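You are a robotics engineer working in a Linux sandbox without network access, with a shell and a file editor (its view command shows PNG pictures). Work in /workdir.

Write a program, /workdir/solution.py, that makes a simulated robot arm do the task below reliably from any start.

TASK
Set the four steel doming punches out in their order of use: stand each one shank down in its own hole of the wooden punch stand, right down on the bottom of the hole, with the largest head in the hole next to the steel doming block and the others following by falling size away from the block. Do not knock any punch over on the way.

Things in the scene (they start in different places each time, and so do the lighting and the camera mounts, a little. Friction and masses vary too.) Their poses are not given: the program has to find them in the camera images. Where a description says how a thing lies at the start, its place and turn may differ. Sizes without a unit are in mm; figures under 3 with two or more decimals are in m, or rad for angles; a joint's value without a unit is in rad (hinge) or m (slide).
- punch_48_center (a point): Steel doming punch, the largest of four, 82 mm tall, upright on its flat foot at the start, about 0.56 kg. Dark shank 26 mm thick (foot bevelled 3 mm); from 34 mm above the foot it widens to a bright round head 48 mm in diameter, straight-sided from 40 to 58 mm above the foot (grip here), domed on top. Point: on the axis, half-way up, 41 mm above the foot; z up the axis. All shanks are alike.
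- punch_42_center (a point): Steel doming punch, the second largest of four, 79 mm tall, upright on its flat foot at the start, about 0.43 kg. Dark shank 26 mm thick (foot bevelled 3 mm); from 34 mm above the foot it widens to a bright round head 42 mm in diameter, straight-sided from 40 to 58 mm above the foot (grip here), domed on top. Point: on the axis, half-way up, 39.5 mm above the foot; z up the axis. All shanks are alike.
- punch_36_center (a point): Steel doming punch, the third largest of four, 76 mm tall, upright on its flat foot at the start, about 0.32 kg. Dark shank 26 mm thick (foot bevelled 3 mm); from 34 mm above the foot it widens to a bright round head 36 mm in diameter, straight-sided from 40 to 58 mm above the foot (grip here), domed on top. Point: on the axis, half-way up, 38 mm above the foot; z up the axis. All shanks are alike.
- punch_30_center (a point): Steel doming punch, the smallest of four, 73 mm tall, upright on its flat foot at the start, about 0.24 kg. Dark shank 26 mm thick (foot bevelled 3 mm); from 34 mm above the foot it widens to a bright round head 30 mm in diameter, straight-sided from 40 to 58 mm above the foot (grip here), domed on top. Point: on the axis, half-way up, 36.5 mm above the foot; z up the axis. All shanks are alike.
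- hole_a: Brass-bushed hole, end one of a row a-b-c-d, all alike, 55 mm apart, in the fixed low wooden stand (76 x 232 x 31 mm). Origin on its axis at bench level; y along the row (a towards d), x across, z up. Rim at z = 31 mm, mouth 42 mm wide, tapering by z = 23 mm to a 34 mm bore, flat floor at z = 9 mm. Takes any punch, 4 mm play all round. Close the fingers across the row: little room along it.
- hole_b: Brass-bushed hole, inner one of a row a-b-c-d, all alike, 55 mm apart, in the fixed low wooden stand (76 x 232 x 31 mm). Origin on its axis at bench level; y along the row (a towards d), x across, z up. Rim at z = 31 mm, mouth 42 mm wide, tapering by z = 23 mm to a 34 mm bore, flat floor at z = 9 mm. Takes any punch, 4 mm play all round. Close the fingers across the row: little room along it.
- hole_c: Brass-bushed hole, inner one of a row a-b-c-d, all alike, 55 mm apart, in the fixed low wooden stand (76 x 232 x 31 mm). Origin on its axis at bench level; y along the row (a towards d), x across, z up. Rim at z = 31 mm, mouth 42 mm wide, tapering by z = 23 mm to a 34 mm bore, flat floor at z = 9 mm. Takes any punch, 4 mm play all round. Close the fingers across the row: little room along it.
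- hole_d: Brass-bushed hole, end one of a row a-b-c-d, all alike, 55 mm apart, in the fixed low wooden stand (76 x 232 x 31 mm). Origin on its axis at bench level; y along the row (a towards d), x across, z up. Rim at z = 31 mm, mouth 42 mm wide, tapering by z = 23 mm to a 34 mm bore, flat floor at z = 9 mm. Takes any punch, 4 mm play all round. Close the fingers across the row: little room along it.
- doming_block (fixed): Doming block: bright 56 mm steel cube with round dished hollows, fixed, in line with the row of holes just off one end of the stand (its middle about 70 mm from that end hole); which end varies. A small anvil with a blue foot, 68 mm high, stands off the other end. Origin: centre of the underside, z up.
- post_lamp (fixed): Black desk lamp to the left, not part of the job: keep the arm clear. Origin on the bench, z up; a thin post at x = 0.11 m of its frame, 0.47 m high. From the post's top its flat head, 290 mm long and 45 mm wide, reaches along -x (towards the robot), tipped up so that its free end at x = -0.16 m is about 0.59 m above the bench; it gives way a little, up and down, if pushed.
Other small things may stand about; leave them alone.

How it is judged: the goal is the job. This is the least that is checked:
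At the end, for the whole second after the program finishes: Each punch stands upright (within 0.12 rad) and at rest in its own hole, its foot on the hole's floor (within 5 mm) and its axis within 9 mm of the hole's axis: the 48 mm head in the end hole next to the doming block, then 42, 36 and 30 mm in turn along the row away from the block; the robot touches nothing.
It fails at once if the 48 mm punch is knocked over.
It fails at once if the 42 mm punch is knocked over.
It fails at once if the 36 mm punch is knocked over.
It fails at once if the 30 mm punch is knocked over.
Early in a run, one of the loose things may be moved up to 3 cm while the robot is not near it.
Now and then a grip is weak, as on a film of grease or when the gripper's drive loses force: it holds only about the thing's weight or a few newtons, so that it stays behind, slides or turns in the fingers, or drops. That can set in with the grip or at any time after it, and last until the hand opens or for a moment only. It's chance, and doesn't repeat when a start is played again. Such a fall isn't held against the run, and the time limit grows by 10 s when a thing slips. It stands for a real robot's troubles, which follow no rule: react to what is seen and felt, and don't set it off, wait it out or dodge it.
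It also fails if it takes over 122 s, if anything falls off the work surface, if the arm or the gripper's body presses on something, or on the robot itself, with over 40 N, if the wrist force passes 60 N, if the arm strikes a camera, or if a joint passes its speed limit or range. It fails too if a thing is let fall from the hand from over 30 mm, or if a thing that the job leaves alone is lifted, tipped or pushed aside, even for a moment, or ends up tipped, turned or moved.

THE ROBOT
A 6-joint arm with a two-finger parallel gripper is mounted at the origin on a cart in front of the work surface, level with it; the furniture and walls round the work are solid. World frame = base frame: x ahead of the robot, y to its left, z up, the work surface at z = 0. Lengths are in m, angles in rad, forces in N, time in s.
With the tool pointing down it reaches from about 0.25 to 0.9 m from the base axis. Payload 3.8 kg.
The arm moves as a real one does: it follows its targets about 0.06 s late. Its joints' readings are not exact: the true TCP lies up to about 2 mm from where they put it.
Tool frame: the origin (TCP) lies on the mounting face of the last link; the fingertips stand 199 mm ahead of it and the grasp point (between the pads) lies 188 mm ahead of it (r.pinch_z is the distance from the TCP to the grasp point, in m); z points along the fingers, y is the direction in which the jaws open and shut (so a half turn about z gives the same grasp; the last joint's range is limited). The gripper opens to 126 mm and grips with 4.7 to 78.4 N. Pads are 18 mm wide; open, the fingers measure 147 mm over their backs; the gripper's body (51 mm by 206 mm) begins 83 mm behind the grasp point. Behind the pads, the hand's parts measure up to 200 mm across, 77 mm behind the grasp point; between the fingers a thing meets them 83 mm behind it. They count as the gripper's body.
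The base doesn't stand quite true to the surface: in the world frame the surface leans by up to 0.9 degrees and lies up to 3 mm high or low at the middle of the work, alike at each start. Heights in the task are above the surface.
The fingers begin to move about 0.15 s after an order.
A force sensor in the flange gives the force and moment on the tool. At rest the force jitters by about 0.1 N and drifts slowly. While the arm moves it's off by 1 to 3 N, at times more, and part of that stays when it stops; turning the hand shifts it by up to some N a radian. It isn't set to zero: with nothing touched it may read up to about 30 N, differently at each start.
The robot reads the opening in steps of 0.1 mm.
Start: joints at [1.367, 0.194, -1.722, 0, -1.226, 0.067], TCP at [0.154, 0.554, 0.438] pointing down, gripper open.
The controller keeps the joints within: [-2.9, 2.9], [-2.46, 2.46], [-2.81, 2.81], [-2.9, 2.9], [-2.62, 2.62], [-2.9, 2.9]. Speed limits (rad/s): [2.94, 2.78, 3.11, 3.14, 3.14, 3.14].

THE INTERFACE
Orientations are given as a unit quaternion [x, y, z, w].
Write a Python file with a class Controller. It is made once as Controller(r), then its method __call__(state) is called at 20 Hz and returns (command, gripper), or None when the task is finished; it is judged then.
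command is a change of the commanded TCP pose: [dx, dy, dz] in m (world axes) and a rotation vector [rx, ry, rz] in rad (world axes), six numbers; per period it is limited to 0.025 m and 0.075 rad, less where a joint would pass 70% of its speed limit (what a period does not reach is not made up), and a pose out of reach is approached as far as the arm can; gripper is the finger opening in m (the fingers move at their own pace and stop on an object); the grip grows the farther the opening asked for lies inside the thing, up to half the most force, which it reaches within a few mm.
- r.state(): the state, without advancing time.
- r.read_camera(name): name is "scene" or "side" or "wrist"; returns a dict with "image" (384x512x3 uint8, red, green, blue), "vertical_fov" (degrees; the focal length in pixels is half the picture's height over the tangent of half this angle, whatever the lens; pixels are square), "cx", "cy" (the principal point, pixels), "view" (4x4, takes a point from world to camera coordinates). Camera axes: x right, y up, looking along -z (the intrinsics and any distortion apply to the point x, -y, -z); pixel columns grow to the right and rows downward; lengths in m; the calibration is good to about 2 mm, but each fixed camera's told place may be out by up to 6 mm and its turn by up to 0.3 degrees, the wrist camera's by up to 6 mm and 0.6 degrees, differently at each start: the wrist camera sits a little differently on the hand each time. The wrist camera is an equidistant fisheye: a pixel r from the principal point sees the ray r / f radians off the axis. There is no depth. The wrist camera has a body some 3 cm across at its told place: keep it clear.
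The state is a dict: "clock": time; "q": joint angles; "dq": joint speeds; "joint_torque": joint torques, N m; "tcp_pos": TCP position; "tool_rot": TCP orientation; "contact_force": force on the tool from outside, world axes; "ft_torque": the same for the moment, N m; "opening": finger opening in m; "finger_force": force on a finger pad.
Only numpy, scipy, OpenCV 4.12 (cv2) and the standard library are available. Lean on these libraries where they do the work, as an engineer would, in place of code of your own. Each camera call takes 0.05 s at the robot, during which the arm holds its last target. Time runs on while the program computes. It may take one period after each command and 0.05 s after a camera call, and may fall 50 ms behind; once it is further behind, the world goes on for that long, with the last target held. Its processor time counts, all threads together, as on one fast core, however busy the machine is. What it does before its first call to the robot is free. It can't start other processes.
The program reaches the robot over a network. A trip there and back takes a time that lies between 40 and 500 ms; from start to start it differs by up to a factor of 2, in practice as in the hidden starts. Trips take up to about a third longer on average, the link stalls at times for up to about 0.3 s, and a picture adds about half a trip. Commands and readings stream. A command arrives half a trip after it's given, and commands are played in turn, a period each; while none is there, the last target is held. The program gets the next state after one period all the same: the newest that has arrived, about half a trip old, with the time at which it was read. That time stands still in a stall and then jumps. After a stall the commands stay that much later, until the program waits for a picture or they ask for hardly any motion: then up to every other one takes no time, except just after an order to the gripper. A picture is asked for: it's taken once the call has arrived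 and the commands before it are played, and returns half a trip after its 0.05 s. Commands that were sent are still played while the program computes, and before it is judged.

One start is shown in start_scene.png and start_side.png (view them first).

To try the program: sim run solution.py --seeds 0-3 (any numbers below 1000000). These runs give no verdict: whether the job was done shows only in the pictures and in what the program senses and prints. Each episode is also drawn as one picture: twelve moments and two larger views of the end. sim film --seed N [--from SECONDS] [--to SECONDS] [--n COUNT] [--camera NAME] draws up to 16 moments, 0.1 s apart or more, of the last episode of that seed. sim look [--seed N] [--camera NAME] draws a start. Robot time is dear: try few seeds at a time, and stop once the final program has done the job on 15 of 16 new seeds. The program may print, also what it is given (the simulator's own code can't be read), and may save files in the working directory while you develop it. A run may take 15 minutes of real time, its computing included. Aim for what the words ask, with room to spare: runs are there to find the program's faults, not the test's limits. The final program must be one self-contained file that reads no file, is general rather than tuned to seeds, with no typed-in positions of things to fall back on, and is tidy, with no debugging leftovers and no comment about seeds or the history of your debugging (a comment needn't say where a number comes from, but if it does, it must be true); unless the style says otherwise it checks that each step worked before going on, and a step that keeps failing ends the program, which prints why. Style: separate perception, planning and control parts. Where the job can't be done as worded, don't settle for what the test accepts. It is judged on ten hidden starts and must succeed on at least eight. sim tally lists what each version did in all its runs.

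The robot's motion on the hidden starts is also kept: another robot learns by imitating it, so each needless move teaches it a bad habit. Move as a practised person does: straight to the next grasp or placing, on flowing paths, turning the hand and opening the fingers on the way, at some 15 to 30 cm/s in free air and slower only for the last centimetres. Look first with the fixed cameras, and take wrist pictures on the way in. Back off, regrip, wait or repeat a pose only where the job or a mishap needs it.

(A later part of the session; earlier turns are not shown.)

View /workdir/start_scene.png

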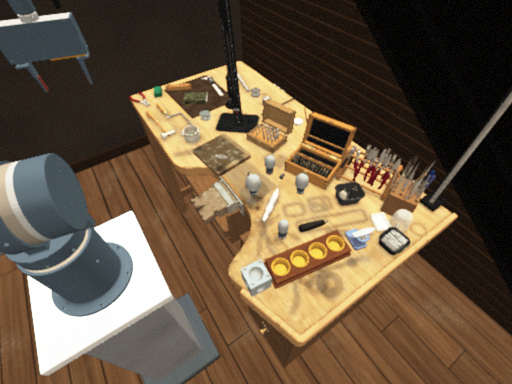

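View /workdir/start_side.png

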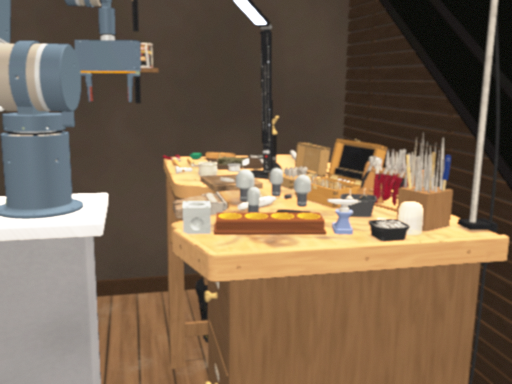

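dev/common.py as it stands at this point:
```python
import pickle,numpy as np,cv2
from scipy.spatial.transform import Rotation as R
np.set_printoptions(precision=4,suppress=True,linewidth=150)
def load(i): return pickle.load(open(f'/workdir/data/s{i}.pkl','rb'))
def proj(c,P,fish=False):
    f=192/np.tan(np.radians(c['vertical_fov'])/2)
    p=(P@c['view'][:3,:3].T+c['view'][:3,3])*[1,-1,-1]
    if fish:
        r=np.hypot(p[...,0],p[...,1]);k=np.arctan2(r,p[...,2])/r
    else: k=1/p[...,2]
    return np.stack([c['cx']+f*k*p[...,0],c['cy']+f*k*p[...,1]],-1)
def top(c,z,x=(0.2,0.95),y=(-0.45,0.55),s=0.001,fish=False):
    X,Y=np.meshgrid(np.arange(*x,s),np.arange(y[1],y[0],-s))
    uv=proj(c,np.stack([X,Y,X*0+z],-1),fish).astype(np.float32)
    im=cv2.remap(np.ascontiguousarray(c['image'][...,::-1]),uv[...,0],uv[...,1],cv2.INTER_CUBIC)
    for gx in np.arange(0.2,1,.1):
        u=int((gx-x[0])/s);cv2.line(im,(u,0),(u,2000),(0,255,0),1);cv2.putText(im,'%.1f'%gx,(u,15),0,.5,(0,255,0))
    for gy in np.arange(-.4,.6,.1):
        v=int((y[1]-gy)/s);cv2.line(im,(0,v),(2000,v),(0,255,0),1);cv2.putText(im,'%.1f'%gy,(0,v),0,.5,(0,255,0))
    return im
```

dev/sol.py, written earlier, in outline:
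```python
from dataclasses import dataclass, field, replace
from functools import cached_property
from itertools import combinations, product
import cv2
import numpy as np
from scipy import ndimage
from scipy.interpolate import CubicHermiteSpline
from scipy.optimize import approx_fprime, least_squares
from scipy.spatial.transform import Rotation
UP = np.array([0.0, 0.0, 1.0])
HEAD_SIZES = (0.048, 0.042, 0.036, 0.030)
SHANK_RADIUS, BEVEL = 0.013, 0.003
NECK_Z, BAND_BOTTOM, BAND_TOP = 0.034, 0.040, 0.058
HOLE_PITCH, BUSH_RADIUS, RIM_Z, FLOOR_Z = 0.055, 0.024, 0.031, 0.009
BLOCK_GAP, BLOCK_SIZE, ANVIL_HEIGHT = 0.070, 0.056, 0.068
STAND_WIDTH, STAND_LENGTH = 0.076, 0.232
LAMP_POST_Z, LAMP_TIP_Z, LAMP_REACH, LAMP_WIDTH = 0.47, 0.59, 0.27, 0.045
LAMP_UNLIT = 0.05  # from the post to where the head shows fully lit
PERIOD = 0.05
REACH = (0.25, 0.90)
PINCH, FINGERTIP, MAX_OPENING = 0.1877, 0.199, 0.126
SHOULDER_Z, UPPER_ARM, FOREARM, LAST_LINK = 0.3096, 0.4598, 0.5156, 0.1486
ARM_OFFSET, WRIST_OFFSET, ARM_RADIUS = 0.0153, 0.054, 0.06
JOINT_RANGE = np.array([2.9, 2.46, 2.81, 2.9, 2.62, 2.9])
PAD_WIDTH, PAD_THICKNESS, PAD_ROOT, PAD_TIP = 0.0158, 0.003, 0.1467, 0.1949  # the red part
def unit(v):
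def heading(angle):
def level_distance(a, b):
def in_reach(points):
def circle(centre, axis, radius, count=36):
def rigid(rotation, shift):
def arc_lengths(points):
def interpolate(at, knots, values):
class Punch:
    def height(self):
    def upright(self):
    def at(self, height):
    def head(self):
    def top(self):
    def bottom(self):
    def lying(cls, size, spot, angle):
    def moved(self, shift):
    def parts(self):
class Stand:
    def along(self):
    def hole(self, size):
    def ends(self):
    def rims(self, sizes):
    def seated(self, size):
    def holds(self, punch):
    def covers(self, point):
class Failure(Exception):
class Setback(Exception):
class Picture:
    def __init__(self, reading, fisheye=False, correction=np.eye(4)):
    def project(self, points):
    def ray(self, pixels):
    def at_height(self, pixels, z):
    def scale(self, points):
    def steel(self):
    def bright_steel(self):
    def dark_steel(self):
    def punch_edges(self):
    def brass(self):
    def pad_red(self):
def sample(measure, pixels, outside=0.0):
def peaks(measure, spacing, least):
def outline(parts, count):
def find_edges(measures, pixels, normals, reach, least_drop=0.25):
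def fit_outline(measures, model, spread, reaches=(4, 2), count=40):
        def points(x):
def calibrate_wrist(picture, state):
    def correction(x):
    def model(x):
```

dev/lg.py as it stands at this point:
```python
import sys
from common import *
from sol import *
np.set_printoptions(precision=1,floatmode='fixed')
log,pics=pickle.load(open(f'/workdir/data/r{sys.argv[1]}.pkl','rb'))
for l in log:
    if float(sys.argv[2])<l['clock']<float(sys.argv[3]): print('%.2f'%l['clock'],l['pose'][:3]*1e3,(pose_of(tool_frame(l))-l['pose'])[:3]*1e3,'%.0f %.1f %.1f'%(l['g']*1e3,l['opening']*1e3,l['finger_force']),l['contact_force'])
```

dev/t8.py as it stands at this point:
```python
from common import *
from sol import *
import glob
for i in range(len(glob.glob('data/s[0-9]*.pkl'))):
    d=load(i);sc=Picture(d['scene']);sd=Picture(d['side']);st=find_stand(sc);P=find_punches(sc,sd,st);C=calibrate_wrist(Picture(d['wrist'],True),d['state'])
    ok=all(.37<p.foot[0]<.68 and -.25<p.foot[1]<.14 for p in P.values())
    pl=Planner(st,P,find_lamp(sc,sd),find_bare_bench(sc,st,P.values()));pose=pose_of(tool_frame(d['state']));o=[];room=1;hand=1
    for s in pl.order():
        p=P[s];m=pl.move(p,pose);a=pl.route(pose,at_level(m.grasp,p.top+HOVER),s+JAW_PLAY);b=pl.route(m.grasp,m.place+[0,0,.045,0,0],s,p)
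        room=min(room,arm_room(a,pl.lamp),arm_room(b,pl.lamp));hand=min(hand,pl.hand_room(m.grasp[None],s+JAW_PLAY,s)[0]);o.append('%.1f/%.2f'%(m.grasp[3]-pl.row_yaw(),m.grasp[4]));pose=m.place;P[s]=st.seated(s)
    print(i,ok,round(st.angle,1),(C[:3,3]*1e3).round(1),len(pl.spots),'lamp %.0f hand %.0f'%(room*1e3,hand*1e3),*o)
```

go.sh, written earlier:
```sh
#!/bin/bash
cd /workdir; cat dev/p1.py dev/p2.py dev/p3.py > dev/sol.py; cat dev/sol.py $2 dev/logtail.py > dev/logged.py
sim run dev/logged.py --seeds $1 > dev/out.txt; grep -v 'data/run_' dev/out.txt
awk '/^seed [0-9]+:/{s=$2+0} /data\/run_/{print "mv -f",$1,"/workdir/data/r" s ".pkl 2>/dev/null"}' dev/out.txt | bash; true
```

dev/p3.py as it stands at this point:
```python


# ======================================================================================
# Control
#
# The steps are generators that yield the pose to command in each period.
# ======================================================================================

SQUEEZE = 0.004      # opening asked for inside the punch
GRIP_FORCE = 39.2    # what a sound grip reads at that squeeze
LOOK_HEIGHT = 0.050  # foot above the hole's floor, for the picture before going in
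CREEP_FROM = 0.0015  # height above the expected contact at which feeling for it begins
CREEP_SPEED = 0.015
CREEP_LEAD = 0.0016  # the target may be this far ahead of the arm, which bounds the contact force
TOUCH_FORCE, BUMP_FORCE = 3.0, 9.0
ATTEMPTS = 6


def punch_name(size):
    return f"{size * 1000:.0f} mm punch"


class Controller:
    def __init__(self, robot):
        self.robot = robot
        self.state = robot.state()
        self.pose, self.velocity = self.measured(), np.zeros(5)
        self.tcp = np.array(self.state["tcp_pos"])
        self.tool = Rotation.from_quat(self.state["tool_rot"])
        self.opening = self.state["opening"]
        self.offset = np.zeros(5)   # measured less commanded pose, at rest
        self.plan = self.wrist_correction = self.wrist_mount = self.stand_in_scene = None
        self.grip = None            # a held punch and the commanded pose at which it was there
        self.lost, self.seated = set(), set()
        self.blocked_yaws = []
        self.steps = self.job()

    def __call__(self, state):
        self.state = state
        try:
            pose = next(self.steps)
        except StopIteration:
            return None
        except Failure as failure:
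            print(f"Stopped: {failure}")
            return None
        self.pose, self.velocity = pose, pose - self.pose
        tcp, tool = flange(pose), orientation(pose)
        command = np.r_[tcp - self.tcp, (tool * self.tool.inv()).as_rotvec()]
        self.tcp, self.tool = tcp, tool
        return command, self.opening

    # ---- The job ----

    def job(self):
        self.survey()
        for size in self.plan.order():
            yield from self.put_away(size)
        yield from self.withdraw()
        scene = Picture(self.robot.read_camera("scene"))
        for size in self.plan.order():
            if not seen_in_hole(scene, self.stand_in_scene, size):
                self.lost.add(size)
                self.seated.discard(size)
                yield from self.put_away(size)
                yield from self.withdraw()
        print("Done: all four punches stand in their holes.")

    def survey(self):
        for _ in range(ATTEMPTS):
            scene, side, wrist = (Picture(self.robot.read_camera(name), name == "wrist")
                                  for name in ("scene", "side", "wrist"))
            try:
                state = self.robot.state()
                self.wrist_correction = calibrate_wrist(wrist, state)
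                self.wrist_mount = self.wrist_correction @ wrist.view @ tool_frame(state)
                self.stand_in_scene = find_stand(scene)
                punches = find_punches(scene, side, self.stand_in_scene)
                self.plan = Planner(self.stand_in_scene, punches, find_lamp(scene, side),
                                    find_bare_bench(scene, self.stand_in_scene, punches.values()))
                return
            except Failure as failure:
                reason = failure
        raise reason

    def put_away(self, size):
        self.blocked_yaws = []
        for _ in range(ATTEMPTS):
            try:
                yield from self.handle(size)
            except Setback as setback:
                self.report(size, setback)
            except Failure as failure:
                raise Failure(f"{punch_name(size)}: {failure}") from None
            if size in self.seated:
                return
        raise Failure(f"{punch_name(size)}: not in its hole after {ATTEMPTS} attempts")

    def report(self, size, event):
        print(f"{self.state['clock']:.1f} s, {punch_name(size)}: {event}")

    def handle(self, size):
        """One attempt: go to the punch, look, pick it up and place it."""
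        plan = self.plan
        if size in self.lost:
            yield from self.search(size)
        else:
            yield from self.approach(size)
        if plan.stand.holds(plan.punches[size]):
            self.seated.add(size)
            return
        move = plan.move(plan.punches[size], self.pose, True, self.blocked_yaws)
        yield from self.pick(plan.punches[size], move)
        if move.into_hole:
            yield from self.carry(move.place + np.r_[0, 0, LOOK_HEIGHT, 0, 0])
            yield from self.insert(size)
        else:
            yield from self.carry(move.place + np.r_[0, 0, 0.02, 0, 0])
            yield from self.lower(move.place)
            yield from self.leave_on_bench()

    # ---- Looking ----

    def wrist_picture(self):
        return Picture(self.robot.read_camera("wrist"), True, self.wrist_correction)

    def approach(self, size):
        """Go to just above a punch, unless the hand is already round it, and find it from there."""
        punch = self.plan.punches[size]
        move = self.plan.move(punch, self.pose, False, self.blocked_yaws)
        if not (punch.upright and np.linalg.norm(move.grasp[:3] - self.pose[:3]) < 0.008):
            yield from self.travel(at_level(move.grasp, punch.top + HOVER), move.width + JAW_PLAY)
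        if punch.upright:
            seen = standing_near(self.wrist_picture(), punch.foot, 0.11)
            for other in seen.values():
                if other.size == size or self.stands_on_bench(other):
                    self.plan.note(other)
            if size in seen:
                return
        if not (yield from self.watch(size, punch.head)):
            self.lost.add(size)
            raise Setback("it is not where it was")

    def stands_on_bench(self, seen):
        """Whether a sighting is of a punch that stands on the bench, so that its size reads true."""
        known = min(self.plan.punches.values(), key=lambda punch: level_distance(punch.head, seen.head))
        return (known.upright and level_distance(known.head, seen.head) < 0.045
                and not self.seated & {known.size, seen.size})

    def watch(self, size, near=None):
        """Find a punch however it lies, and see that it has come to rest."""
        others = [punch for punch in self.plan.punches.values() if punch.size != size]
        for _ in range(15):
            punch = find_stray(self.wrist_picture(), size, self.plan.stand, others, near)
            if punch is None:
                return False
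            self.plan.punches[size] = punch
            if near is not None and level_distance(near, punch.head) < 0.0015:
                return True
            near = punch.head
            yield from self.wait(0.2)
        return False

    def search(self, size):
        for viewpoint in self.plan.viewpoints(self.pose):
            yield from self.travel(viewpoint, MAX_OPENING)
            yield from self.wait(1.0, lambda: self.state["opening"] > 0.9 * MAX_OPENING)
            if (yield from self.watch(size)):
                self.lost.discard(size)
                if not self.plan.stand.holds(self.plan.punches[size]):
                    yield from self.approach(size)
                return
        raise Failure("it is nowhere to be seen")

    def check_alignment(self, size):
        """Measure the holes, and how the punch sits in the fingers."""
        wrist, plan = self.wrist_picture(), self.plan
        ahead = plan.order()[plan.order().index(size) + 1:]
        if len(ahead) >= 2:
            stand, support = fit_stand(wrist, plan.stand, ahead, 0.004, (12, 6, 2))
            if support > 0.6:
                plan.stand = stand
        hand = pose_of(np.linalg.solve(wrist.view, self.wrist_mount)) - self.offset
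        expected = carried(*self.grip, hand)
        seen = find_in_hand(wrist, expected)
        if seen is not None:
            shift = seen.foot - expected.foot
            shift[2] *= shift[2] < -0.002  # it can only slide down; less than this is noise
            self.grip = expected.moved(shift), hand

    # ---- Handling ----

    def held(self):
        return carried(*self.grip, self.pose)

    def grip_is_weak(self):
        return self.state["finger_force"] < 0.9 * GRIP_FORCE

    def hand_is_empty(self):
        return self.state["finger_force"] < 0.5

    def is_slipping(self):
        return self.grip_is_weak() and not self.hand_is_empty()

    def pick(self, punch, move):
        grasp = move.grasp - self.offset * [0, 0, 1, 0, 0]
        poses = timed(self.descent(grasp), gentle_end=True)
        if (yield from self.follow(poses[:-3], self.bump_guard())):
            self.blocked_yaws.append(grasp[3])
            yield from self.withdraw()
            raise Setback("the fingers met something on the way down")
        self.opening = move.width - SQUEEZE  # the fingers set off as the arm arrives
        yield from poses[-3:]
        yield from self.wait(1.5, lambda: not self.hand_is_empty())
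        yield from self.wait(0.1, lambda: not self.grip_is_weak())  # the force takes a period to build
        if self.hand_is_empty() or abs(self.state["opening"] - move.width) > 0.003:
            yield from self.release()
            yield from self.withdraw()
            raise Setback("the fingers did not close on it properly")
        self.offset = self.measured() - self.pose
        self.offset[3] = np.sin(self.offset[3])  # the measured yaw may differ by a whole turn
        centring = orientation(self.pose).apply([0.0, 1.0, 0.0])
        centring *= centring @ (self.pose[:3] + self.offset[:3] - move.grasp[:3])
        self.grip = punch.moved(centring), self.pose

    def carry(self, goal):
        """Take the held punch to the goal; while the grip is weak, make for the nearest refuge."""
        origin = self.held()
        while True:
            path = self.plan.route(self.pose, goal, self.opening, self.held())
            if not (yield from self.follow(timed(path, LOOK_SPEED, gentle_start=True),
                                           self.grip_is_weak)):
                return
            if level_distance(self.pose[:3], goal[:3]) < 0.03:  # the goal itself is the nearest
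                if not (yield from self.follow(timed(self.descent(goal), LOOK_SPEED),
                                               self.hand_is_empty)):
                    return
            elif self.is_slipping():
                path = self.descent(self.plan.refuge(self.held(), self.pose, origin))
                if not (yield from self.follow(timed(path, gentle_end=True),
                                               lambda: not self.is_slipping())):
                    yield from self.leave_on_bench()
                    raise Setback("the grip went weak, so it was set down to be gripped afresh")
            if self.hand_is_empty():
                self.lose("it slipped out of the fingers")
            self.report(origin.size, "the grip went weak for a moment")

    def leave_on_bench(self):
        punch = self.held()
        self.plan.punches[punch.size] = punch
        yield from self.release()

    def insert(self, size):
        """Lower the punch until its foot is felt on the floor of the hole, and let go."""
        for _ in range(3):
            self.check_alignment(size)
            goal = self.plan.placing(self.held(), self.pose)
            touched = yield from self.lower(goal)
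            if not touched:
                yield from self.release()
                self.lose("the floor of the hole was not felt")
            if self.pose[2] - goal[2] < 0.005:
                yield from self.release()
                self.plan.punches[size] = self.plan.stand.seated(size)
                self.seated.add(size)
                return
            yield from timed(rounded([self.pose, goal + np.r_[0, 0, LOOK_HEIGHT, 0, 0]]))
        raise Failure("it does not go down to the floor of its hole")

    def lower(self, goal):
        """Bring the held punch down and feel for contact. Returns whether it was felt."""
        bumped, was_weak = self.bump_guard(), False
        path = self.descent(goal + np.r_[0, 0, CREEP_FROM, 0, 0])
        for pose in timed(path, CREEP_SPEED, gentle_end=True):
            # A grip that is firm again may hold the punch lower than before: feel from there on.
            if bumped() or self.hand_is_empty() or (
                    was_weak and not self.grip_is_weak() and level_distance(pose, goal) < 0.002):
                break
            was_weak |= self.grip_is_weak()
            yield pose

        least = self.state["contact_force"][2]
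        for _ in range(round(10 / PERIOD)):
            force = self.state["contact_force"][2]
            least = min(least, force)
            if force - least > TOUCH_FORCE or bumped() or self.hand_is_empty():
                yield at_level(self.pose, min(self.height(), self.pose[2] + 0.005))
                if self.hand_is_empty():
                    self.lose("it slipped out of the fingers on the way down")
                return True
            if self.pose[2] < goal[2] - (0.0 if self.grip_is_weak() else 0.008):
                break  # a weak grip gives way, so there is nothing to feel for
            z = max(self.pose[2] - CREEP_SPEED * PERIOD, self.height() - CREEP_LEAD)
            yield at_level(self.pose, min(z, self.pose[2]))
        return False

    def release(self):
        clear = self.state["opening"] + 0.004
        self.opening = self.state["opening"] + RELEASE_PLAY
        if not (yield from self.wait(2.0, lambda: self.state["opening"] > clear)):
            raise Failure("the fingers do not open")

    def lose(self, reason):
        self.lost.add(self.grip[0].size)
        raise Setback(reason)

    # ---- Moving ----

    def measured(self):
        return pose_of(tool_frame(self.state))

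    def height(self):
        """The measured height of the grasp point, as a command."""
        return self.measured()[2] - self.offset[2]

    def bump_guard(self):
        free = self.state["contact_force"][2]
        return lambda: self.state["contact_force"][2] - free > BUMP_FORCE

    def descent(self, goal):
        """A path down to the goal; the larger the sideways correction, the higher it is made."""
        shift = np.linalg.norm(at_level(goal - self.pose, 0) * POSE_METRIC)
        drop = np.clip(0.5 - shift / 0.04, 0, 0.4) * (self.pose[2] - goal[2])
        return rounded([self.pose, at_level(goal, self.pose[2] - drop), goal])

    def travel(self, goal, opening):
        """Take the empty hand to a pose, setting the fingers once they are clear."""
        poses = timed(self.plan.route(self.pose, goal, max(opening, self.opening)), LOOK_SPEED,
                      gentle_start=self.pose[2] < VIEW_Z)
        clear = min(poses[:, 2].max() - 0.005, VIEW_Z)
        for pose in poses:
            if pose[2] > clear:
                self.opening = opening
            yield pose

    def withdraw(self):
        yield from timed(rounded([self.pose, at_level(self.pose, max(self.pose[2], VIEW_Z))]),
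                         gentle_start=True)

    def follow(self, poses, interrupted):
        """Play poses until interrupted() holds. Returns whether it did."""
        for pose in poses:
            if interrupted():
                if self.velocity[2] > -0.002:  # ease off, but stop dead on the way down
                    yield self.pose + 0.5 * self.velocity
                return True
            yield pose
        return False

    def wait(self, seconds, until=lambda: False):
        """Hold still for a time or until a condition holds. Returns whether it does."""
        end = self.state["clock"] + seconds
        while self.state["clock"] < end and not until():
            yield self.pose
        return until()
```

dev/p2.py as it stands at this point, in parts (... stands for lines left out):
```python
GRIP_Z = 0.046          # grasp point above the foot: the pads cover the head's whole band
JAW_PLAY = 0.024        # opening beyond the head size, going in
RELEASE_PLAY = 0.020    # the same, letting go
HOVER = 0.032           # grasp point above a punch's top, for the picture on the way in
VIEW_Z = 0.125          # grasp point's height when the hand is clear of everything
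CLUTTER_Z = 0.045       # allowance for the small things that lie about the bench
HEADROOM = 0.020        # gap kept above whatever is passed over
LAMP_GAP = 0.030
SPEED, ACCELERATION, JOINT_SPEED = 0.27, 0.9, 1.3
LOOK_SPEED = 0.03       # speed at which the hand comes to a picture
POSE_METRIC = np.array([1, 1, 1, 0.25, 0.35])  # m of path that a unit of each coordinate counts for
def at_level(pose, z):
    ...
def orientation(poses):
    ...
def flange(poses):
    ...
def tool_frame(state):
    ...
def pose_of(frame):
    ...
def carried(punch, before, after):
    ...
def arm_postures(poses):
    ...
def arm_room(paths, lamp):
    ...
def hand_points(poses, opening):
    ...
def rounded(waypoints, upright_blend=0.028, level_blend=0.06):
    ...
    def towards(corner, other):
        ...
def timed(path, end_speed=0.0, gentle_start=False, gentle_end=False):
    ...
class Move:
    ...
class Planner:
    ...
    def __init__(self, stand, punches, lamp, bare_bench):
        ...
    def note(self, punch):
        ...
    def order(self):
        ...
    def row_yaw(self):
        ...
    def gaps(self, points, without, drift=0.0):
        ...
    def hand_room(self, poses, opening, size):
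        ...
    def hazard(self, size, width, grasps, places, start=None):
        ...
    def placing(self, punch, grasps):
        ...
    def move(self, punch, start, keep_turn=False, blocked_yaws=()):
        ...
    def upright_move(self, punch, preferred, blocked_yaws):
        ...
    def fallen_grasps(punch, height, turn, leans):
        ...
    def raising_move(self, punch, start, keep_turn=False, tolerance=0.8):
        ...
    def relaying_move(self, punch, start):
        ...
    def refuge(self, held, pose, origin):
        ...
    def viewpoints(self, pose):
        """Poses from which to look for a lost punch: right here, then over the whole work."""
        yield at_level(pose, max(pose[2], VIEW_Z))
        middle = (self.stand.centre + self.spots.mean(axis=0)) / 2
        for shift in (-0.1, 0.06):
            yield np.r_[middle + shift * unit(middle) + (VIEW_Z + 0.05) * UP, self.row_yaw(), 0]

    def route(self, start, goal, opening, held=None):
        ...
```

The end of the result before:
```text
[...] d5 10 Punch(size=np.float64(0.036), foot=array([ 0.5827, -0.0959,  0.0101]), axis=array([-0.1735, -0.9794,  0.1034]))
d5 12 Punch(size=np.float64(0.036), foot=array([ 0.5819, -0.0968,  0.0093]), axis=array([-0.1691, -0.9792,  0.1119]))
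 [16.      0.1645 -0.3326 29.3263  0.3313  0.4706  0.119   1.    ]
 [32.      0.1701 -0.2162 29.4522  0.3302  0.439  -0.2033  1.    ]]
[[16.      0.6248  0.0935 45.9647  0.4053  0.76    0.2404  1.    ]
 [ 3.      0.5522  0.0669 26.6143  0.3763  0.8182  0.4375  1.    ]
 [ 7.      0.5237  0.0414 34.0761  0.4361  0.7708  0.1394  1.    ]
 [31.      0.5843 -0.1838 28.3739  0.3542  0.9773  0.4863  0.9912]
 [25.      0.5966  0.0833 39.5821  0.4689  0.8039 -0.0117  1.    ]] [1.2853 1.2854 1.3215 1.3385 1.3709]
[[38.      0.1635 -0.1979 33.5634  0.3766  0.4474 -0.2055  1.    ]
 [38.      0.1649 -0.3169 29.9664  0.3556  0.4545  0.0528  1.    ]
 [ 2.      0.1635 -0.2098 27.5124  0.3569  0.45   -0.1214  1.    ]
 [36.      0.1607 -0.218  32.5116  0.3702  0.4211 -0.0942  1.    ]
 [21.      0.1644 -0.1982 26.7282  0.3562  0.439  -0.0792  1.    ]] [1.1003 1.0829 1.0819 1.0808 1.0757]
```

```bash
cd /workdir; cat > dev/t11.py <<'E'
from common import *
import sol,glob,sys
from sol import *
np.set_printoptions(precision=2)
rows=[]
for f in sorted(glob.glob('data/r[0-9]*.pkl')):
    log,pics=pickle.load(open(f,'rb'));w=Picture(pics[2],True);C=calibrate_wrist(w,pics[2]['state']);M=C@w.view@tool_frame(pics[2]['state'])
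    T=np.array([l['clock'] for l in log]);F=np.array([l['finger_force'] for l in log]);st=find_stand(Picture(pics[0]));order=Planner(st,{},0,(0,0)).order()
    for k,p in enumerate(pics[3:],3):
        if p['name']!='wrist' or p['state']['finger_force']<30:continue
        w=Picture(p,True,C);h=pose_of(np.linalg.solve(w.view,M));sz=min(HEAD_SIZES,key=lambda s:abs(s-p['state']['opening']))
        ah=order[order.index(sz)+1:]
        if len(ah)>1:
            s2,su=fit_stand(w,st,ah,.004,(12,6,2));st=s2 if su>.6 else st
        i=j=np.searchsorted(T,p['state']['clock'])
        while F[i]>30:i-=1
        while F[j]>30:j+=1
        g=pose_of(tool_frame(log[i+2]));t=pose_of(tool_frame(log[j-2]))
        r=standing_near(Picture(pics[k-1],True,C),g[:3]*[1,1,0],.05).get(sz)
        if r is None or abs(g[4])>.5 or t[2]>.07: continue
        e=carried(r,g,h);q=find_in_hand(w,e)
        rows.append([sz*1e3,*g[:2],t[0],g[4],(t[2]-g[2]-.009)*1e3,r.foot[2]*1e3,st.centre[2]*1e3,(q.foot-e.foot)[2]*1e3,(q.foot-e.foot)[0]*1e3,int(f[6:-4])])
r=np.array(rows);print(r[np.argsort(r[:,0])]) if len(r)<50 else 0
A=np.c_[r[:,3]-r[:,1],-.29-r[:,2],r[:,0]*0+1];c=np.linalg.lstsq(A,r[:,5])[0];print(c,(A@c-r[:,5]).std())
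for n,e in(('flat',r[:,5]),('both',r[:,5]+r[:,6]-r[:,7]),('pick',r[:,5]+r[:,6]),('inhand',r[:,5]+r[:,6]+r[:,8]-r[:,7]),('dz',r[:,8])):print(n,e.mean().round(2),e.std().round(2),e.min().round(2),e.max().round(2))
E
python3 dev/t11.py
```

```text
[[30.    0.42 -0.21  0.42  0.   -0.86 -0.5  -0.1  -1.78 -1.2   0.  ]
 [30.    0.59  0.07  0.42  0.2  -2.74  0.35  0.16 -0.18 -0.11  1.  ]
 [30.    0.54 -0.18  0.45  0.   -1.14 -1.14  0.3  -0.72 -0.37 10.  ]
 [30.    0.56 -0.14  0.41  0.   -2.07 -2.46 -0.58 -1.75 -1.56  2.  ]
 [30.    0.55  0.06  0.4   0.2  -2.84  1.18 -0.17 -1.69 -0.42  3.  ]
 [30.    0.64 -0.16  0.6   0.   -1.21 -1.7  -0.28 -0.99 -1.11  9.  ]
 [30.    0.55 -0.09  0.6   0.   -1.6   0.66  0.82 -2.64 -1.01  5.  ]
 [30.    0.43 -0.18  0.45  0.   -0.76 -1.7   0.04 -1.46 -1.18  4.  ]
 [36.    0.52  0.04  0.48  0.2   0.54 -0.26  0.29 -3.33 -0.69  7.  ]
 [36.    0.45 -0.17  0.46  0.   -0.97 -1.45 -0.07 -0.9  -0.8   3.  ]
 [36.    0.63 -0.18  0.5   0.   -1.09 -2.48  0.29  0.31 -0.49  4.  ]
 [36.    0.6   0.02  0.55  0.   -2.43 -0.83 -0.28  0.37 -0.16  9.  ]
 [36.    0.6  -0.17  0.46  0.   -1.21 -1.52  0.07 -0.48 -0.52  2.  ]
 [36.    0.64 -0.19  0.47  0.   -0.98 -2.92  0.21  0.26 -0.31  1.  ]
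 [42.    0.5   0.02  0.51  0.   -2.33  0.17 -0.07 -0.29 -0.58  3.  ]
 [42.    0.48 -0.01  0.52  0.    2.37  0.48  0.07 -5.62 -1.03  2.  ]
 [42.    0.44 -0.16  0.53  0.   -0.71 -1.38  0.21  0.33 -0.33  1.  ]
 [42.    0.44 -0.16  0.55  0.   -0.87 -0.98  0.3   0.29 -0.21 10.  ]
 [42.    0.57 -0.14  0.49  0.   -1.22 -1.22  0.82 -0.74 -1.29  5.  ]
 [42.    0.49 -0.03  0.54  0.   -1.8   0.01  0.29  0.14 -0.45  7.  ]
 [48.    0.56 -0.13  0.56  0.   -1.4  -1.   -0.07  1.15  0.53  3.  ]
 [48.    0.58  0.1   0.57  0.35 -2.84 -0.83  0.07  1.77  0.49  2.  ]
 [48.    0.5  -0.03  0.59  0.   -1.72  1.04  0.21  0.33  0.1   1.  ]
 [48.    0.49 -0.01  0.61  0.   -2.07  2.14  0.3  -0.65 -0.42 10.  ]
 [48.    0.52  0.04  0.61  0.2  -2.33  1.15  0.29 -0.86  0.13  4.  ]
 [48.    0.4  -0.16  0.44  0.   -0.72 -1.02  0.53 -0.27 -0.38  5.  ]
 [48.    0.43 -0.15  0.41  0.   -0.86 -1.11  0.01  1.22 -0.23  8.  ]
 [48.    0.56 -0.13  0.59  0.   -1.2  -1.36  0.29  1.34  0.38  7.  ]
 [48.    0.56 -0.17  0.44  0.   -1.22 -0.69 -0.02  0.57 -0.29  9.  ]]
[ 2.46  4.17 -0.43] 0.9320140714489501
flat -1.32 1.03 -2.84 2.37
both -2.12 1.34 -4.11 2.78
pick -1.99 1.4 -4.53 2.85
inhand -2.68 1.17 -5.7 -0.56
dz -0.56 1.5 -5.62 1.77
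```

```bash
cd /workdir; python3 dev/lg.py 2 21.8 24.5 | cut -d']' -f1,3,4; echo; python3 dev/lg.py 7 29.1 31.8 | cut -d']' -f1,3,4
```

```text
21.82 [482.5 -10.0  47.4] 38 66.0 0.0 [-2.9 -3.5 -6.0]
21.88 [482.5 -10.0  47.4] 38 66.0 0.0 [-2.8 -3.8 -5.6]
21.93 [482.5 -10.0  47.4] 38 66.0 0.0 [-3.1 -3.1 -5.7]
21.98 [482.5 -10.0  47.4] 38 62.4 0.0 [-3.1 -3.6 -5.7]
22.02 [482.5 -10.0  47.4] 38 53.7 0.0 [-3.4 -3.6 -5.6]
22.07 [482.5 -10.0  47.4] 38 44.3 0.0 [-3.0 -3.6 -6.1]
22.12 [482.5 -10.0  47.4] 38 41.0 39.2 [-3.0 -3.2 -4.4]
22.18 [482.5 -10.0  47.4] 38 41.0 39.2 [-3.1 -2.9 -3.8]
22.23 [482.5 -10.0  48.2] 38 41.0 39.2 [-3.1 -2.9 -4.1]
22.27 [482.5 -10.0  50.5] 38 41.0 39.2 [-3.4 -3.0 -3.7]
22.32 [482.5 -10.0  54.0] 38 41.0 39.2 [-3.4 -3.0 -3.8]
22.38 [482.5 -10.0  58.1] 38 41.0 39.2 [-3.4 -3.0 -4.2]
22.43 [482.5 -10.0  63.2] 38 41.0 39.2 [-3.0 -2.9 -8.7]
22.48 [482.5 -10.0  69.4] 38 41.0 39.2 [ -2.5  -3.0 -11.4]
22.52 [482.5 -10.0  77.0] 38 41.0 39.2 [ -3.5  -2.9 -12.3]
22.57 [482.5 -10.0  86.2] 38 41.0 39.2 [ -3.1  -3.7 -12.2]
22.62 [482.5 -10.0  97.4] 38 41.0 39.2 [ -3.8  -3.2 -11.7]
22.68 [482.5 -10.0 108.8] 38 41.0 39.2 [ -3.6  -3.3 -12.4]
22.73 [482.5 -10.0 117.9] 38 41.0 39.2 [ -3.4  -2.6 -11.9]
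22.77 [482.6 -11.0 124.8] 38 40.9 36.1 [-3.6 -3.0 -9.4]
22.82 [483.0 -14.1 130.4] 38 40.8 39.1 [ -4.2  -3.1 -11.1]
22.88 [483.6 -19.6 135.4] 38 40.8 39.1 [ -4.2  -2.3 -10.2]
22.93 [484.6 -28.0 139.7] 38 40.8 39.1 [-3.5 -2.1 -9.8]
22.98 [485.9 -39.1 143.0] 38 40.8 39.1 [ -3.7  -1.1 -10.2]
23.02 [487.4 -52.1 145.2] 38 40.8 39.1 [-3.9 -0.6 -9.9]
23.07 [489.0 -65.3 146.4] 38 40.8 39.1 [ -4.1  -0.4 -10.8]
23.12 [490.5 -78.5 146.9] 38 40.8 39.1 [ -4.1  -1.0 -10.0]
23.18 [492.1 -91.8 147.0] 38 40.8 39.1 [ -3.3  -1.2 -11.0]
23.23 [ 493.6 -105.0  147.0] 38 40.8 39.1 [-2.7 -2.6 -9.8]
23.27 [ 495.2 -118.3  147.0] 38 40.8 39.1 [ -3.2  -2.4 -10.3]
23.32 [ 496.7 -131.5  147.0] 38 40.8 39.1 [ -3.2  -2.2 -10.5]
23.38 [ 498.3 -144.8  147.0] 38 40.8 39.1 [ -3.3  -1.8 -10.0]
23.43 [ 499.8 -158.0  147.0] 38 40.8 39.1 [ -3.3  -2.8 -10.5]
23.48 [ 501.4 -171.3  147.0] 38 40.8 39.1 [ -3.3  -2.0 -10.5]
23.52 [ 502.9 -184.5  147.0] 38 40.8 39.1 [ -4.1  -2.1 -10.5]
23.57 [ 504.5 -197.8  147.0] 38 40.8 39.1 [ -3.1  -2.6 -10.4]
23.62 [ 506.0 -211.0  147.0] 38 40.8 39.1 [ -3.1  -1.9 -10.9]
23.68 [ 507.6 -224.3  147.0] 38 40.8 39.1 [ -3.1  -1.8 -10.2]
23.73 [ 509.1 -237.6  146.9] 38 40.8 39.1 [ -3.2  -2.8 -10.6]
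23.77 [ 510.7 -250.8  146.6] 38 40.8 39.1 [ -2.5  -1.9 -10.2]
23.82 [ 512.2 -264.0  145.6] 38 40.8 39.1 [-3.1 -3.0 -9.9]
23.88 [ 513.7 -277.1  143.9] 38 40.8 39.1 [ -3.8  -2.7 -10.8]
23.93 [ 515.1 -288.4  141.2] 38 40.8 39.1 [ -3.8  -3.0 -11.3]
23.98 [ 516.1 -297.2  137.6] 38 40.8 39.1 [ -4.2  -3.1 -10.5]
24.02 [ 516.8 -303.1  133.3] 38 40.8 39.1 [ -4.2  -3.1 -10.4]
24.07 [ 517.2 -306.3  128.5] 38 40.8 39.1 [ -2.6  -4.5 -10.1]
24.12 [ 517.3 -307.4  122.5] 38 40.8 39.1 [-1.8 -4.5 -9.3]
24.18 [ 517.3 -307.4  114.4] 38 40.8 39.1 [-3.5 -3.9 -9.4]
24.23 [ 517.3 -307.4  107.4] 38 40.8 39.1 [-2.7 -4.6 -8.8]
24.24 [ 517.3 -307.4  102.7] 38 40.8 39.1 [-3.3 -4.4 -9.6]
24.32 [ 517.3 -307.4  100.1] 38 40.8 39.1 [ -1.2  -3.5 -11.3]
24.38 [ 517.4 -307.4   99.0] 38 40.8 39.1 [ -3.7  -3.1 -10.5]

29.14 [522.1  37.6  47.0] 32 60.0 0.0 [-0.1 -8.1  1.0]
29.19 [522.1  37.6  46.7] 32 60.0 0.0 [-0.2 -7.8  1.3]
29.23 [522.1  37.6  46.7] 32 60.0 0.0 [-0.0 -8.1  0.7]
29.29 [522.1  37.6  46.7] 32 59.7 0.0 [-0.5 -8.4  0.9]
29.34 [522.1  37.6  46.7] 32 53.8 0.0 [ 0.0 -8.5  1.3]
29.39 [522.1  37.6  46.7] 32 44.4 0.0 [ 0.2 -8.3  1.6]
29.44 [522.1  37.6  46.7] 32 36.5 1.2 [ -0.4 -11.4   3.3]
29.49 [522.1  37.6  47.4] 32 35.1 39.2 [ 0.2 -8.2  2.0]
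29.54 [522.1  37.6  49.8] 32 35.1 39.2 [ 0.0 -8.4  2.1]
29.59 [522.1  37.6  53.2] 32 35.1 39.2 [ 0.2 -8.4  2.4]
29.64 [522.1  37.6  57.4] 32 35.1 39.2 [-0.1 -8.9  2.7]
29.69 [522.1  37.6  62.5] 32 35.1 39.2 [ 0.4 -7.9 -2.9]
29.74 [522.1  37.6  68.7] 32 35.1 39.2 [ 0.2 -8.5 -3.0]
29.79 [522.1  37.6  76.2] 32 35.1 39.2 [-0.1 -8.0 -3.3]
29.84 [522.1  37.6  85.4] 32 35.1 39.2 [-0.6 -8.5 -3.7]
29.89 [522.1  37.6  96.6] 32 35.1 39.2 [-0.6 -8.7 -4.5]
29.94 [522.1  37.6 108.0] 32 35.1 39.2 [-0.4 -8.1 -2.4]
29.99 [522.1  37.6 117.2] 32 35.1 39.2 [-0.1 -8.0 -3.0]
30.04 [522.0  36.8 124.2] 32 35.1 39.2 [ 0.1 -7.3 -3.0]
30.09 [521.6  33.9 129.7] 32 35.1 39.2 [-0.7 -7.6 -2.0]
30.14 [520.9  28.7 134.7] 32 35.1 39.2 [-0.4 -8.0 -0.4]
30.19 [519.7  20.7 139.0] 32 35.1 39.2 [ 1.0 -7.2 -0.8]
30.24 [518.2  10.0 142.4] 32 35.1 39.2 [ 0.9 -6.7 -1.3]
30.29 [516.5  -2.7 144.8] 32 35.1 39.2 [-0.2 -7.0 -0.7]
30.34 [514.6 -15.6 146.1] 32 35.1 39.2 [ 0.2 -6.8 -1.8]
30.39 [512.8 -28.6 146.8] 32 35.1 39.2 [-0.4 -6.8 -2.3]
30.44 [511.0 -41.7 147.0] 32 35.1 39.2 [-0.1 -6.4 -1.0]
30.49 [509.2 -54.7 147.0] 32 35.1 39.2 [ 0.6 -8.4 -0.6]
30.54 [507.4 -67.8 147.0] 32 35.1 39.2 [ 0.5 -8.1 -1.7]
30.59 [505.5 -80.8 147.0] 32 35.1 39.2 [ 1.1 -8.7 -2.0]
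30.64 [503.7 -93.8 147.0] 32 35.1 39.2 [ 0.5 -7.5 -1.7]
30.69 [ 501.9 -106.9  147.0] 32 35.1 39.2 [ 0.2 -7.8 -2.2]
30.74 [ 500.1 -119.9  147.0] 32 35.1 39.2 [-0.7 -7.8 -0.9]
30.79 [ 498.2 -132.9  147.0] 32 35.1 39.2 [ 0.2 -8.0 -1.9]
30.84 [ 496.4 -146.0  147.0] 32 35.1 39.2 [ 0.3 -9.0 -1.6]
30.89 [ 494.6 -159.0  147.0] 32 35.1 39.2 [-0.5 -7.9 -1.7]
30.94 [ 492.8 -172.1  147.0] 32 35.1 39.2 [-0.7 -8.5 -2.3]
30.99 [ 491.0 -185.1  147.0] 32 35.1 39.2 [-0.6 -8.2 -2.6]
31.04 [ 489.1 -198.1  146.9] 32 35.1 39.2 [ 0.0 -7.9 -2.4]
31.09 [ 487.3 -211.2  146.6] 32 35.1 39.2 [ 0.2 -8.3 -2.7]
31.14 [ 485.5 -224.2  145.9] 32 35.1 39.2 [-0.1 -8.5 -1.2]
31.19 [ 483.7 -237.1  144.5] 32 35.1 39.2 [-0.7 -8.9 -2.2]
31.24 [ 482.0 -249.0  142.4] 32 35.1 39.2 [-1.5 -8.3 -1.9]
31.29 [ 480.7 -258.4  139.5] 32 35.1 39.2 [-0.5 -7.4 -1.1]
31.34 [ 479.7 -265.3  135.8] 32 35.1 39.2 [-0.4 -8.8 -1.8]
31.39 [ 479.2 -269.3  131.6] 32 35.1 39.2 [-1.0 -9.1 -0.5]
31.44 [ 479.0 -270.9  126.5] 32 35.1 39.2 [-0.7 -9.6 -1.2]
31.49 [ 478.9 -271.0  119.3] 32 35.1 39.2 [-1.5 -9.6 -1.3]
31.53 [ 478.9 -271.0  112.4] 32 35.1 39.2 [  0.0 -10.2  -1.1]
31.59 [ 478.9 -271.0  107.6] 32 35.1 39.2 [-1.7 -9.5 -2.4]
31.64 [ 478.9 -271.0  105.0] 32 35.1 39.2 [ 0.0 -8.6 -0.0]
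31.68 [ 479.1 -271.0  104.0] 32 35.1 39.2 [ 0.2 -9.2 -1.4]
```

```bash
cd /workdir; python3 - <<'E'
def rep(s,a,b):
    assert a in s,a
    return s.replace(a,b)
s=open('dev/p3.py').read()
s=rep(s,"0.9 * GRIP_FORCE","0.95 * GRIP_FORCE");s=rep(s,"CREEP_FROM = 0.0015 ","CREEP_FROM = 0.001  ")
open('dev/p3.py','w').write(s)
s=open('dev/p2.py').read()
a=s.index("        middle = (self.stand.centre");b=s.index("    def route")
s=s[:a]+'''        bench = self.spots.mean(axis=0)
        middle = (self.stand.centre + bench) / 2
        for point, outwards in ((middle, -0.1), (bench, -0.14), (middle, 0.06)):
            yield np.r_[point + outwards * unit(point) + (VIEW_Z + 0.05) * UP, self.row_yaw(), 0]

'''+s[b:]
open('dev/p2.py','w').write(s)
E
dev/go.sh 13-17 dev/trace.py; python3 dev/t8.py | awk '{print $2}' | sort | uniq -c;  python3 dev/t8.py | grep -o 'lamp.*' | sort -k2 -n | head -4
```

```text
seed 13: ran (33.88 s, 0.67 s of it while the program computed)
  peaks (forces smoothed over 0.04 s; joint_speed as a share of its limit): {'wrist_N': 23.16, 'joint_speed': 0.35}
  printed:
      8.9 0.03 turn [0.86 0.  ] inhand [-1.5  0.2 -1. ] hole [ 1.3 -0.1  0.6] touch True -1.8 10.3
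      16.3 0.036 turn [-0.14  0.35] inhand [-0.2 -0.4  1.1] hole [-0.8 -0.2  0.1] touch True -3.6 17.8
      23.1 0.042 turn [-0.14  0.  ] inhand [-0.9 -0.5 -1.1] hole [0. 0. 0.] touch True -1.3 24.8
      30.2 0.048 turn [-0.94  0.  ] inhand [ 0.4 -0.4  0.2] hole [0. 0. 0.] touch True -1.7 31.5
    Done: all four punches stand in their holes.
seed 14: ran (31.39 s, 0.47 s of it while the program computed)
  peaks (forces smoothed over 0.04 s; joint_speed as a share of its limit): {'wrist_N': 24.16, 'joint_speed': 0.37}
  printed:
      7.8 0.048 turn [-1.01  0.  ] inhand [-0.4 -1.3 -0.2] hole [ 1.  -4.4  0.2] touch True -2.3 9.2
      14.3 0.042 turn [-0.01  0.  ] inhand [-0.7 -0.8 -0.2] hole [0.  0.1 0.2] touch True -2.8 15.7
    touch True -2.3 21.5
      27.2 0.03 turn [-0.01  0.2 ] inhand [-0.7 -1.9 -1.2] hole [0. 0. 0.] touch True -6.2 29.0
    Done: all four punches stand in their holes.
seed 15: ran (33.27 s, 0.73 s of it while the program computed)
  peaks (forces smoothed over 0.04 s; joint_speed as a share of its limit): {'wrist_N': 16.17, 'joint_speed': 0.34}
  printed:
      7.3 0.048 turn [-0.19  0.  ] inhand [ 0.  -0.2  1.6] hole [ 3.5  3.5 -2. ] touch True -0.3 8.4
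    12.7 s, 42 mm punch: the grip went weak, so it was set down to be gripped afresh
      15.1 0.042 turn [-0.19  0.  ] inhand [-0.5 -0.2 -0.5] hole [ 0.1 -0.   0.7] touch True 0.5 16.8
      22.4 0.036 turn [-0.19  0.35] inhand [ 0.4 -0.4  3.1] hole [0. 0. 0.] touch True -3.8 24.1
      29.2 0.03 turn [-0.59  0.  ] inhand [-0.6 -0.9  0.2] hole [0. 0. 0.] touch True -3.2 30.9
    Done: all four punches stand in their holes.
seed 16: ran (35.37 s, 0.58 s of it while the program computed)
  peaks (forces smoothed over 0.04 s; joint_speed as a share of its limit): {'wrist_N': 27.34, 'joint_speed': 0.41}
  printed:
      6.5 0.03 turn [-0.13  0.  ] inhand [-1.  -0.7 -0.6] hole [ 1.3 -2.4 -0.4] touch True -2.9 7.9
      12.3 0.036 turn [-0.12  0.  ] inhand [-1.  -0.9 -0.7] hole [0.  0.  0.3] touch True -3.3 13.8
      19.1 0.042 turn [0.08 0.  ] inhand [-0.5 -0.5 -0.2] hole [0. 0. 0.] touch True -2.2 20.5
    25.3 s, 48 mm punch: the grip went weak, so it was set down to be gripped afresh
      28.6 0.048 turn [-0.32  0.5 ] inhand [ 0.2 -0.2 -0.5] hole [0. 0. 0.] touch True -0.8 33.0
    Done: all four punches stand in their holes.
seed 17: ran (32.02 s, 0.5 s of it while the program computed)
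  peaks (forces smoothed over 0.04 s; joint_speed as a share of its limit): {'wrist_N': 17.29, 'joint_speed': 0.23}
  printed:
      6.8 0.048 turn [-0.12  0.  ] inhand [-0.4 -0.3 -0.2] hole [-2.3 -3.5  0.1] touch True -2.0 8.3
      14.3 0.042 turn [-0.12  0.2 ] inhand [-0.  -0.4  0.2] hole [-0.4 -0.2  0.4] touch True -3.1 15.9
    touch True -2.5 22.9
      28.0 0.03 turn [-0.12  0.  ] inhand [-0.7 -0.5 -0.2] hole [0. 0. 0.] touch True -3.6 29.6
    Done: all four punches stand in their holes.
seed 13 drawn, picture: /workdir/pics/film_61_13.png
seed 14 drawn, picture: /workdir/pics/film_61_14.png
seed 15 drawn, picture: /workdir/pics/film_61_15.png
seed 16 drawn, picture: /workdir/pics/film_61_16.png
seed 17 drawn, picture: /workdir/pics/film_61_17.png
5 run
     40 True
lamp 20 hand 20 0.0/0.00 0.0/0.00 0.0/0.35 0.0/0.00
lamp 23 hand 15 0.4/0.00 0.0/0.35 0.0/0.00 0.0/0.00
lamp 25 hand 17 0.0/0.20 0.0/0.00 0.0/0.00 -1.2/0.00
lamp 26 hand 14 0.2/0.20 0.0/0.00 0.0/0.00 0.0/0.20
```

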